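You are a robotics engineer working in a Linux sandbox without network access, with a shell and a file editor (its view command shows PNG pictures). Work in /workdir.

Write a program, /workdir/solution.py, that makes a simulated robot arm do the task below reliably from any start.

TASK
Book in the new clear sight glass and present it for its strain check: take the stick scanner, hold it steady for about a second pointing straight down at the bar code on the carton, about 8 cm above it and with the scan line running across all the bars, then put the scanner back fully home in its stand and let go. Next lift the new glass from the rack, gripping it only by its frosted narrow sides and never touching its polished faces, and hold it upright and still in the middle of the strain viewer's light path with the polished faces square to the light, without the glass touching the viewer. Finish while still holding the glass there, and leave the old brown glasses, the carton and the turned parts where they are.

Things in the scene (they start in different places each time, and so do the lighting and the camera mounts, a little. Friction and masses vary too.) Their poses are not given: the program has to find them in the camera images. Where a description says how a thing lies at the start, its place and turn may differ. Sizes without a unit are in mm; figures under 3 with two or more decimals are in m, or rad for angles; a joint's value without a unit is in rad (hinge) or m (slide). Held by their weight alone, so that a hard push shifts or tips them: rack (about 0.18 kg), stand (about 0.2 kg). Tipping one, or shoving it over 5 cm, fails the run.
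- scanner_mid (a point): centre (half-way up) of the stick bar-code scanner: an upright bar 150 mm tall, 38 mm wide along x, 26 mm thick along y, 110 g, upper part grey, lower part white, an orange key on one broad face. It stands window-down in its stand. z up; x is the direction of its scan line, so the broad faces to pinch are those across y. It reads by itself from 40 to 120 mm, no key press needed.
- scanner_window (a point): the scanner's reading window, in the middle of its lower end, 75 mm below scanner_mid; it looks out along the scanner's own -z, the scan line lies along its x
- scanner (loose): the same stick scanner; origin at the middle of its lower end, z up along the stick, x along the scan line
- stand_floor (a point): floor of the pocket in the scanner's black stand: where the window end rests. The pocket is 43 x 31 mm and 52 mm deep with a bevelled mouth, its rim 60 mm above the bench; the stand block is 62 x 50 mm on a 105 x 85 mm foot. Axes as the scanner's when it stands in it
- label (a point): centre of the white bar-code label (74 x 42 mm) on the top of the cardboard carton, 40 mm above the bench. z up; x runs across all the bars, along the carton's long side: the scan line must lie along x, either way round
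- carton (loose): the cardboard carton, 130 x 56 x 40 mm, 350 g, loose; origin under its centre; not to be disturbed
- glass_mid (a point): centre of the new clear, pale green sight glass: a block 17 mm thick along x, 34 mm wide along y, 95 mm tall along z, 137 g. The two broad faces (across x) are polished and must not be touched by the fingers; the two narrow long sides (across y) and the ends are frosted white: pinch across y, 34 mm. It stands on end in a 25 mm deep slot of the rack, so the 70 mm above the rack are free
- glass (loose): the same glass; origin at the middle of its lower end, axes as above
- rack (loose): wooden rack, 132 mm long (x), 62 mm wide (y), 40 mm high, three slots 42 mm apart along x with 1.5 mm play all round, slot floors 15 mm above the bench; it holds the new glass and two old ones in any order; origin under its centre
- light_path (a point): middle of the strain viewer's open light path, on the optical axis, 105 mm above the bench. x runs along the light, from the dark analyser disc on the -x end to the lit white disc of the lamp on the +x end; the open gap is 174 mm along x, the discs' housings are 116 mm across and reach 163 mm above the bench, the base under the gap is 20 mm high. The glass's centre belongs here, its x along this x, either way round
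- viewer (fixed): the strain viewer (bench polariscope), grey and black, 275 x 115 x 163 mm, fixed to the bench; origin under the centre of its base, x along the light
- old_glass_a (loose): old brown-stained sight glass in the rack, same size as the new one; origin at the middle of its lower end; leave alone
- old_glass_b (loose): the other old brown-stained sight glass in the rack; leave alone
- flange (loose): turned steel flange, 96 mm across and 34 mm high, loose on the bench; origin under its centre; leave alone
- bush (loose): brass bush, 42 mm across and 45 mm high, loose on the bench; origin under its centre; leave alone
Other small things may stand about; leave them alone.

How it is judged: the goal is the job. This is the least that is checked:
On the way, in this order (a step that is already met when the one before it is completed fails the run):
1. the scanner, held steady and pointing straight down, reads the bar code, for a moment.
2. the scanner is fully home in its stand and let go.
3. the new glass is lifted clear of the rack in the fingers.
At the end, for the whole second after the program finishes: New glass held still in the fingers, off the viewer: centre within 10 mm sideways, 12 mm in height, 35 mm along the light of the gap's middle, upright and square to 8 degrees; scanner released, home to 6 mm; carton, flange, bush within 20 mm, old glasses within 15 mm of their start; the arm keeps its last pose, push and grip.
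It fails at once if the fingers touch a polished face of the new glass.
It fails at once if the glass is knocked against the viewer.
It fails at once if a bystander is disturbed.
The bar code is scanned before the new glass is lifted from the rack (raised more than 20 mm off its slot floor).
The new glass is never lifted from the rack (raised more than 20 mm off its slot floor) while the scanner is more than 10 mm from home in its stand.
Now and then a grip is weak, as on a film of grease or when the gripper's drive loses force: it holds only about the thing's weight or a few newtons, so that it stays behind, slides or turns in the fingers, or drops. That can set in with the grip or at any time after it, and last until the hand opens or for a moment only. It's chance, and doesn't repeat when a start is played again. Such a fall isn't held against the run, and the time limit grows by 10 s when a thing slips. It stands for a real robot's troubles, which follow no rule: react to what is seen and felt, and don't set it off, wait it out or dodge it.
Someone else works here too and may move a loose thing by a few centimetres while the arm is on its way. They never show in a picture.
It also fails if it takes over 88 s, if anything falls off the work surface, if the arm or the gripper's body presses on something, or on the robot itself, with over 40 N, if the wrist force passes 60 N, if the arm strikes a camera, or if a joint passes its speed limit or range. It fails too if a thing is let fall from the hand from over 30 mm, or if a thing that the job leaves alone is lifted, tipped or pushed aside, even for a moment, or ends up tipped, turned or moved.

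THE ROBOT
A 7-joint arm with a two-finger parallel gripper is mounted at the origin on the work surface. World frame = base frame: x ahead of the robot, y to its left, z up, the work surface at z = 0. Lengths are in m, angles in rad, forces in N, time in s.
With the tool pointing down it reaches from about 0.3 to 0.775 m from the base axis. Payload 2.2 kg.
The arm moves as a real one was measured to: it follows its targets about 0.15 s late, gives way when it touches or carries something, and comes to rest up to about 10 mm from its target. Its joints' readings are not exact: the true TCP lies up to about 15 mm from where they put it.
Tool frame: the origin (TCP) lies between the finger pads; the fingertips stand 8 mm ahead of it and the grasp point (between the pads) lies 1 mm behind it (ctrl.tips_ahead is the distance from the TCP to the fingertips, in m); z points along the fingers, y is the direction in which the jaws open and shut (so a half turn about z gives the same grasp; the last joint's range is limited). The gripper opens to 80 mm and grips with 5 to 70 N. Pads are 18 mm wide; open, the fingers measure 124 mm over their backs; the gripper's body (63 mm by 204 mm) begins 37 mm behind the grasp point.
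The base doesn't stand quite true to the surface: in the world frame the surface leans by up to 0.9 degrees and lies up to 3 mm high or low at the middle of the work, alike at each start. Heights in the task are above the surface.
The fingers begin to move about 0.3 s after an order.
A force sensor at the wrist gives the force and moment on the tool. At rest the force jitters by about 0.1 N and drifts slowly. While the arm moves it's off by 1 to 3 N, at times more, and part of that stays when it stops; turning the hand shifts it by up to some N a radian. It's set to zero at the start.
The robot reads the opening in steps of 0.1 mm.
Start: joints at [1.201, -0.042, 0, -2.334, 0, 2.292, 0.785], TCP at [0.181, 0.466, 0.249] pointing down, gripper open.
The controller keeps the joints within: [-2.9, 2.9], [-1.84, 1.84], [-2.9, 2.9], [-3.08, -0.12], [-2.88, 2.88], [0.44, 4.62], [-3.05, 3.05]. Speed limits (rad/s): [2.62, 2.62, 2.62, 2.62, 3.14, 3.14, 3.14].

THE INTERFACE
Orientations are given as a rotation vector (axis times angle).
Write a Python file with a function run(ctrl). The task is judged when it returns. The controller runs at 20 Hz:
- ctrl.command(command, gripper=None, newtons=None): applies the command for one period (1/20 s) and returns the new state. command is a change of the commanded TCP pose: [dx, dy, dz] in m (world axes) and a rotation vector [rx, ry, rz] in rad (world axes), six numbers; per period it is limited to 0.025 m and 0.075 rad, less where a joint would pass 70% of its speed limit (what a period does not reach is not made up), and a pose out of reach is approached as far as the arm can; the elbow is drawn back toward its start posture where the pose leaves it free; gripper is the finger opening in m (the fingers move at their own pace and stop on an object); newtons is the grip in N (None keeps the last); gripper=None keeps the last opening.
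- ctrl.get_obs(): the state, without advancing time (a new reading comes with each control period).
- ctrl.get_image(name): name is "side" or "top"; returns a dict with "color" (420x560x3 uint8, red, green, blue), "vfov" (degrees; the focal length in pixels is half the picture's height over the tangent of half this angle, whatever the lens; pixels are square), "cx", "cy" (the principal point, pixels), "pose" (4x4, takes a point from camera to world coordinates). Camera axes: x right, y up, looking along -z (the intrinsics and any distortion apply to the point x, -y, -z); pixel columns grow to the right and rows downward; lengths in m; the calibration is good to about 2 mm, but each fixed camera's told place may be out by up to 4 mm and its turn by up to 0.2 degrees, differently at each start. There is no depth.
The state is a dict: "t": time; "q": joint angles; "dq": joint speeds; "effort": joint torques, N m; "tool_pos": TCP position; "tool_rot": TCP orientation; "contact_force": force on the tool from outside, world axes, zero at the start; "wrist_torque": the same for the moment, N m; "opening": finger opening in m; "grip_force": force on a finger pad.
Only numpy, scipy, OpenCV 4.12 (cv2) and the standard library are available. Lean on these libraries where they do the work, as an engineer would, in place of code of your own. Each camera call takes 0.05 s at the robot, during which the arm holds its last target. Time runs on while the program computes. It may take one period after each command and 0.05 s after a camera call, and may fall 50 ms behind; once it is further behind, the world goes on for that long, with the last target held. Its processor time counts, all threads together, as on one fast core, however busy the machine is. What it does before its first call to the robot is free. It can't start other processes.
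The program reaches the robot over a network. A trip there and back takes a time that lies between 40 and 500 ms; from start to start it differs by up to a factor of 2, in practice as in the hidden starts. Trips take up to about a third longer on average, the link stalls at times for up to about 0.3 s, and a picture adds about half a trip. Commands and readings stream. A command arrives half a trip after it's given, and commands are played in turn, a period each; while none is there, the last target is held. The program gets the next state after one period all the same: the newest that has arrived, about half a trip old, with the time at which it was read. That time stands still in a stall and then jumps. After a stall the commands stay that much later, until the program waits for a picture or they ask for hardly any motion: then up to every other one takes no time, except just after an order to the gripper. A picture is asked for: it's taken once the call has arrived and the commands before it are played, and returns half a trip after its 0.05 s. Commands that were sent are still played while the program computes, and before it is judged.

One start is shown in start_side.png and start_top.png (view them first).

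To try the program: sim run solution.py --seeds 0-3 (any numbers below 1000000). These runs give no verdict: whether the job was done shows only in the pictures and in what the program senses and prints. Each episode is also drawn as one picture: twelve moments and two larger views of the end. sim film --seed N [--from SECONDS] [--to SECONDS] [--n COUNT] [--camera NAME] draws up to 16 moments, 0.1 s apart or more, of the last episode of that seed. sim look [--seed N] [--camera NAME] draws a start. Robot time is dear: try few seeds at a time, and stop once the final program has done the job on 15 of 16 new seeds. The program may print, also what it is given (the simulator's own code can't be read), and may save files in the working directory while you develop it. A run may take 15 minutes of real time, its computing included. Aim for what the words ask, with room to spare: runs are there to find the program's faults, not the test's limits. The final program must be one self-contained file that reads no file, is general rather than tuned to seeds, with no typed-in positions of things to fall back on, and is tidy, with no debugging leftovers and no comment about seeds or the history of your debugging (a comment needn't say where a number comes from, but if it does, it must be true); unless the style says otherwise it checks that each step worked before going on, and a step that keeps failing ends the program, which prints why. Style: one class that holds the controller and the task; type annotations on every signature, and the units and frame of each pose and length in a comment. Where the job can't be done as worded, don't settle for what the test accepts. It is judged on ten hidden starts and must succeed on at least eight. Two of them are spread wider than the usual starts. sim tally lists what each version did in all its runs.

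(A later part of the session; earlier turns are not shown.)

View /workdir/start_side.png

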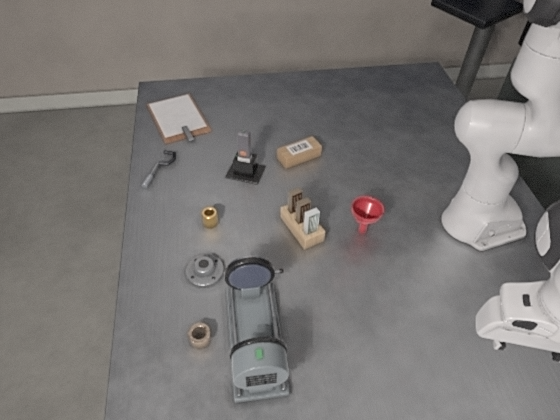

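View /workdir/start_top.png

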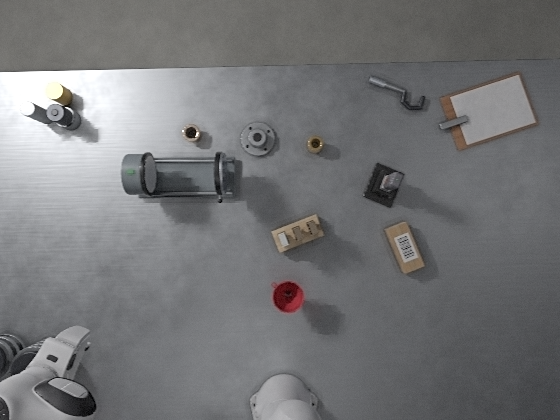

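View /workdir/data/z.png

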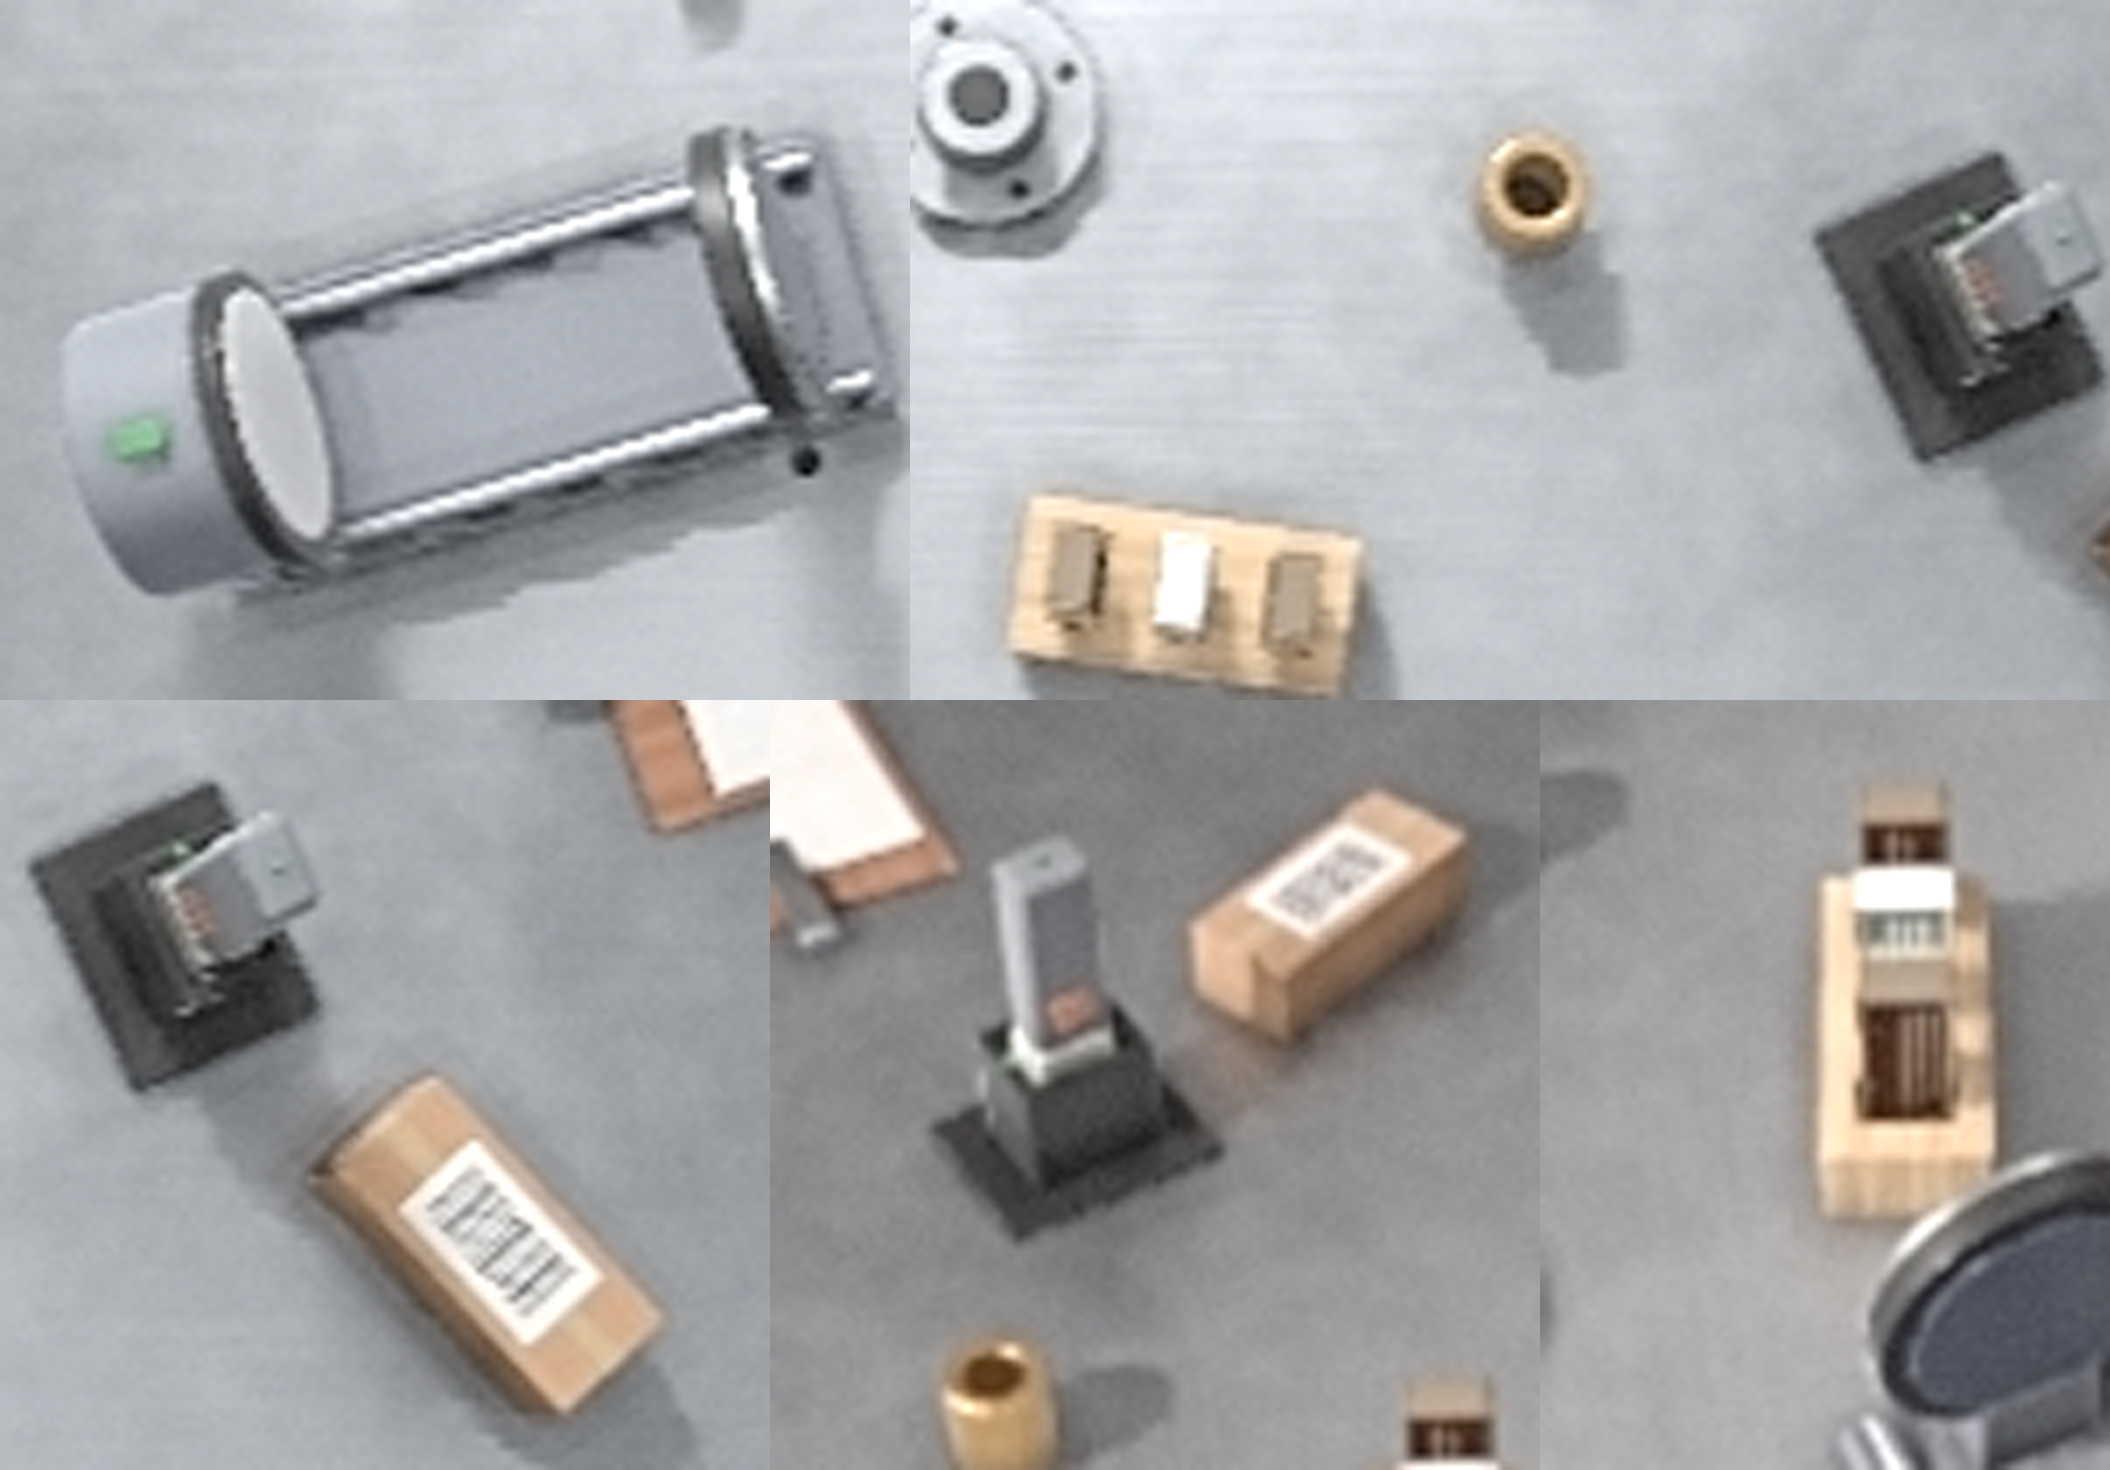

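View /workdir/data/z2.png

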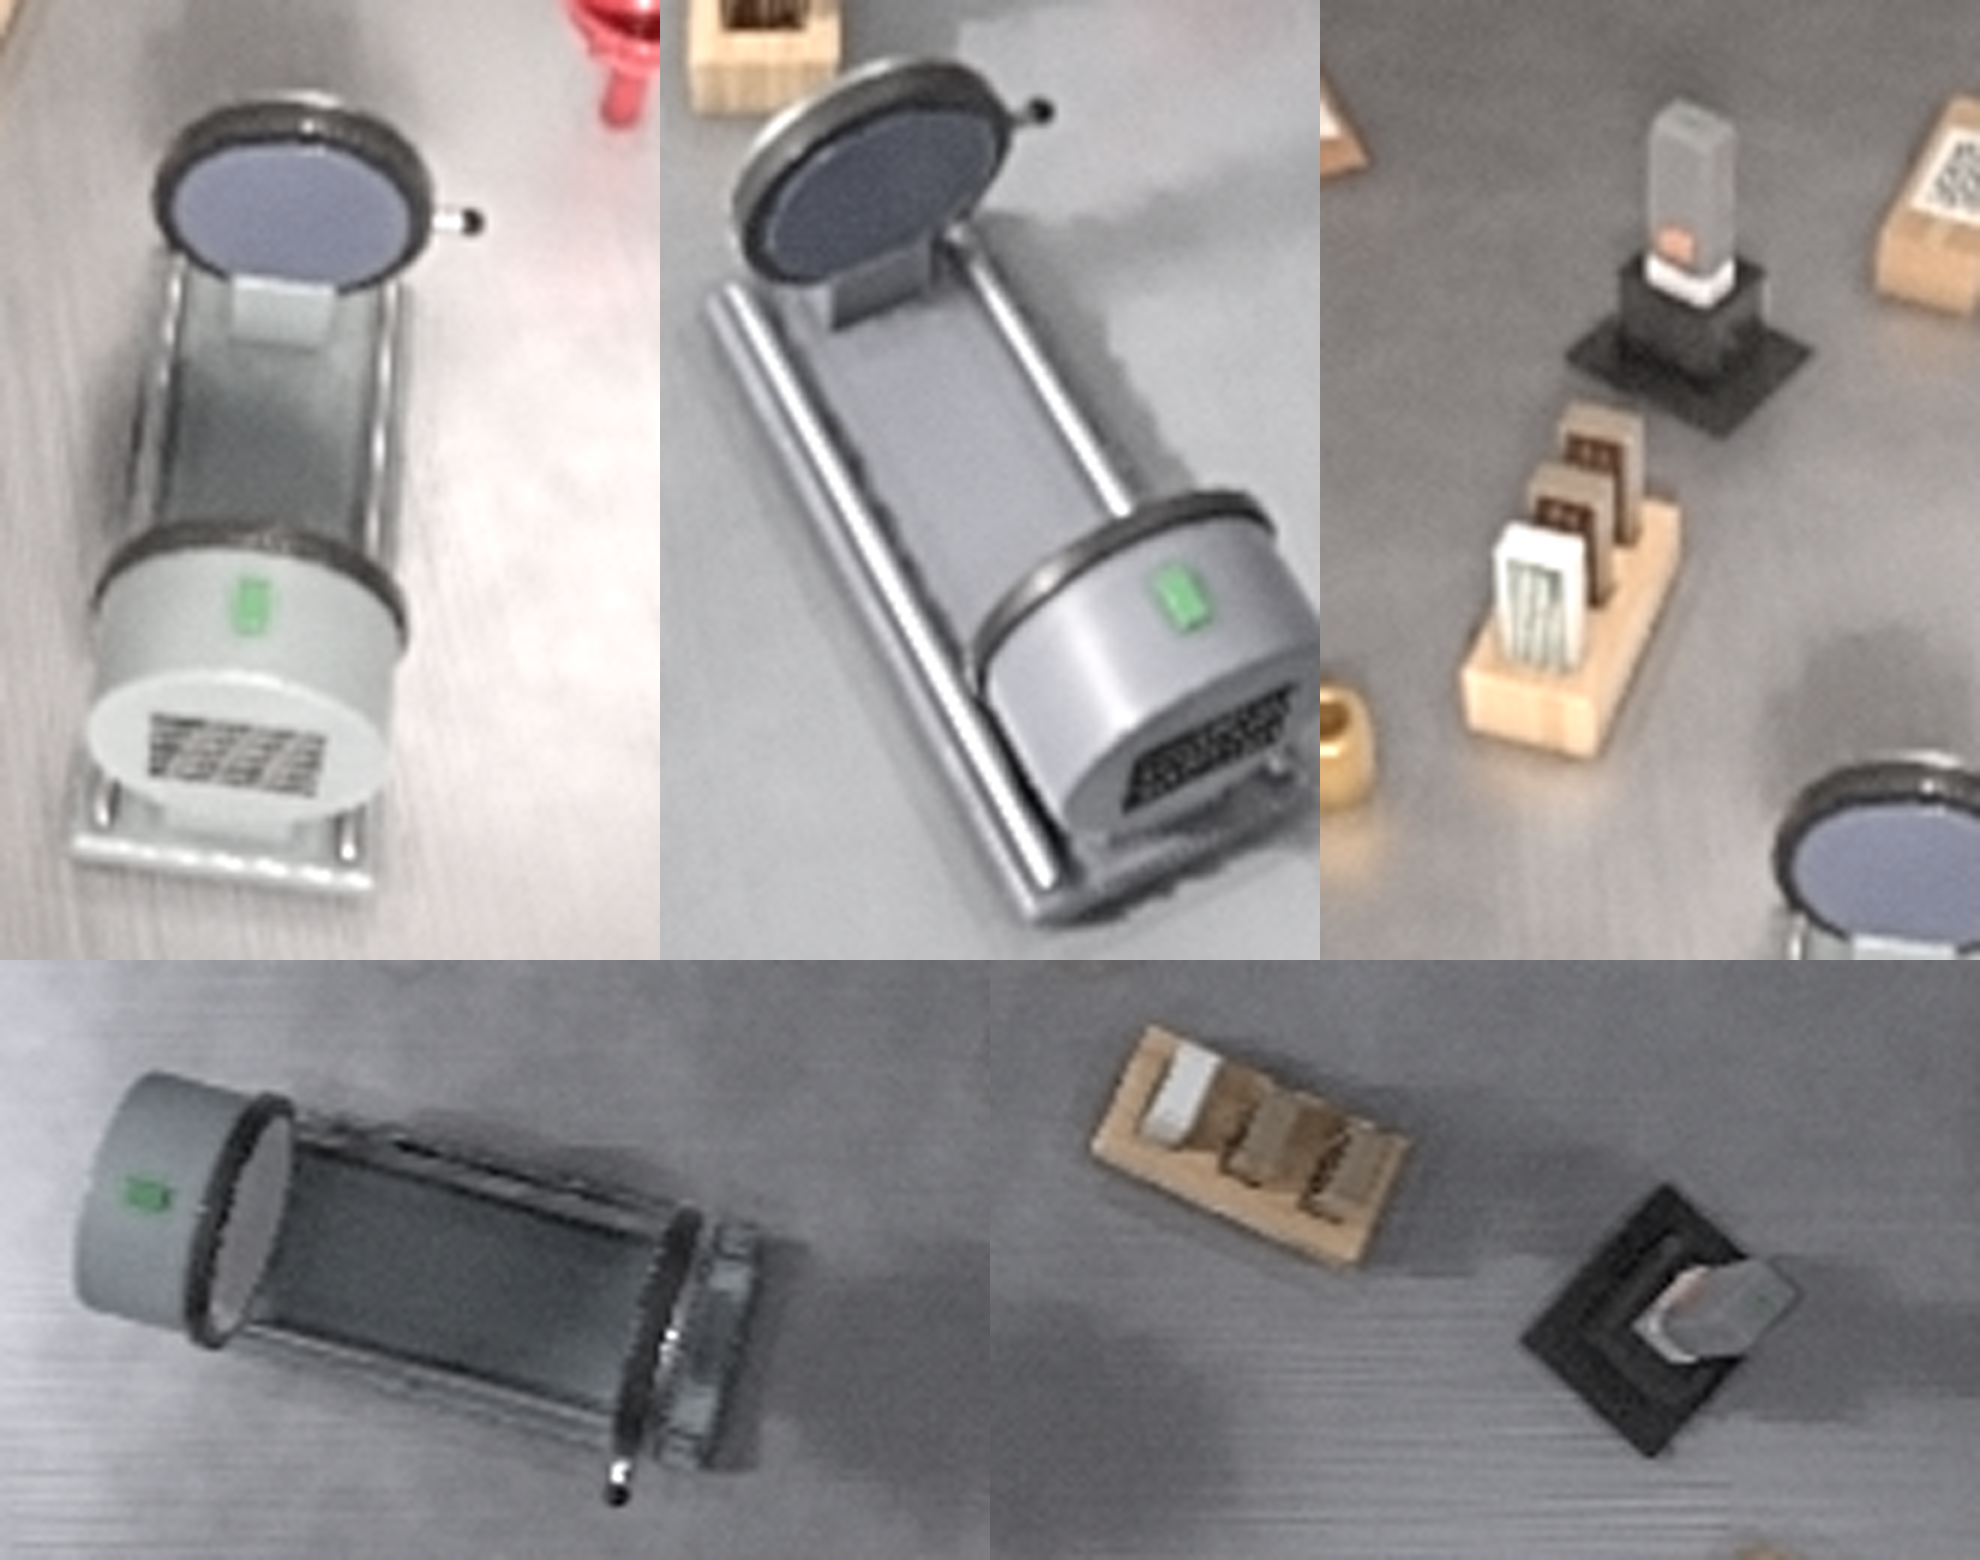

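```bash
cd /workdir; cat > dev/hand.py <<'E'
import numpy as np, pickle, os
from scipy.spatial.transform import Rotation as Ro
def down(yaw): return Ro.from_euler('z',yaw)*Ro.from_euler('x',np.pi)
def run(ctrl):
    o=ctrl.get_obs(); P=o['tool_pos'].copy(); R=Ro.from_rotvec(o['tool_rot']); log=[]; shots=[]
    def shot():
        shots.append(dict(obs=ctrl.get_obs(),top=ctrl.get_image('top'),side=ctrl.get_image('side')))
    def go(p,r,g=None,v=0.35,wait=14):
        nonlocal P,R
        d=np.array(p)-P; w=(r*R.inv()).as_rotvec()
        n=int(max(np.linalg.norm(d)/v*1.5,np.linalg.norm(w)/1.2*1.5,0.5)*20)
        s=np.linspace(0,1,n+1); s=s*s*(3-2*s)
        for a in list(np.diff(s))+[0]*wait:
            P=P+a*d; R=Ro.from_rotvec(a*w)*R
            o=ctrl.command(np.r_[a*d,a*w],g); log.append((P.copy(),R.as_rotvec(),o))
    shot()
    k=len([f for f in os.listdir('/workdir/data') if f.startswith('hand')])
    rng=np.random.default_rng(k)
    go([.3,.4,.26],R,wait=0)
    for (x,y,z,yaw) in [(.5,.3,.22,90),(.55,.05,.2,120),(.45,0,.2,60),(.58,-.05,.2,90),(.55,-.25,.2,30),(.5,-.3,.2,0),(.6,-.3,.2,-35),(.42,-.35,.22,-80)]:
        go(np.array([x,y,z])+rng.uniform(-1,1,3)*[.03,.03,0],down(np.radians(yaw+rng.uniform(-12,12))))
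        shot()
    for d in ([.002,0,0],[.002,0,0],[0,.002,0],[0,.002,0],[-.004,-.004,0],[0,0,.003]):
        go(P+d,R,wait=6)
    pickle.dump(dict(log=log,shots=shots),open('/workdir/data/hand%d.pkl'%k,'wb'))
E
sim run dev/hand.py --seeds 1-2; cat > dev/v.py <<'E'
import pickle,cv2,numpy as np,sys
from scipy.spatial.transform import Rotation as Ro
def proj(im,p):
    T=im['pose']; c=(np.asarray(p)-T[:3,3])@T[:3,:3]; f=210/np.tan(np.radians(im['vfov']/2))
    return np.stack([im['cx']+f*c[...,0]/-c[...,2],im['cy']-f*c[...,1]/-c[...,2]],-1)
if __name__=='__main__':
  d=pickle.load(open(f'data/hand{sys.argv[1]}.pkl','rb'))
  for cam in ('side','top'):
    t=[]
    for s in d['shots']:
        u=proj(s[cam],s['obs']['tool_pos']+[0,0,.05]).round().astype(int)
        im=cv2.copyMakeBorder(s[cam]['color'],200,200,200,200,0)[u[1]+140:u[1]+260,u[0]+140:u[0]+260,::-1]
        im=cv2.resize(im,None,fx=5,fy=5,interpolation=cv2.INTER_CUBIC)
        p=(proj(s[cam],s['obs']['tool_pos'])-u+60.5)*5
        cv2.circle(im,tuple(p.astype(int)),3,(0,0,255),-1); t.append(im)
    cv2.imwrite(f'data/h_{cam}.png',np.vstack([np.hstack(t[i:i+3]) for i in (0,3,6)]))
E
python3 dev/v.py 0
```

View /workdir/data/h_side.png

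View /workdir/data/h_top.png

```text
seed 1: ran (23.02 s)
  peaks (forces smoothed over 0.04 s; joint_speed as a share of its limit): {'wrist_N': 3.67, 'joint_speed': 0.56}
seed 2: ran (22.67 s)
  peaks (forces smoothed over 0.04 s; joint_speed as a share of its limit): {'wrist_N': 3.67, 'joint_speed': 0.56}
seed 1 drawn, picture: /workdir/pics/film_16_1.png
seed 2 drawn, picture: /workdir/pics/film_16_2.png
2 run
```

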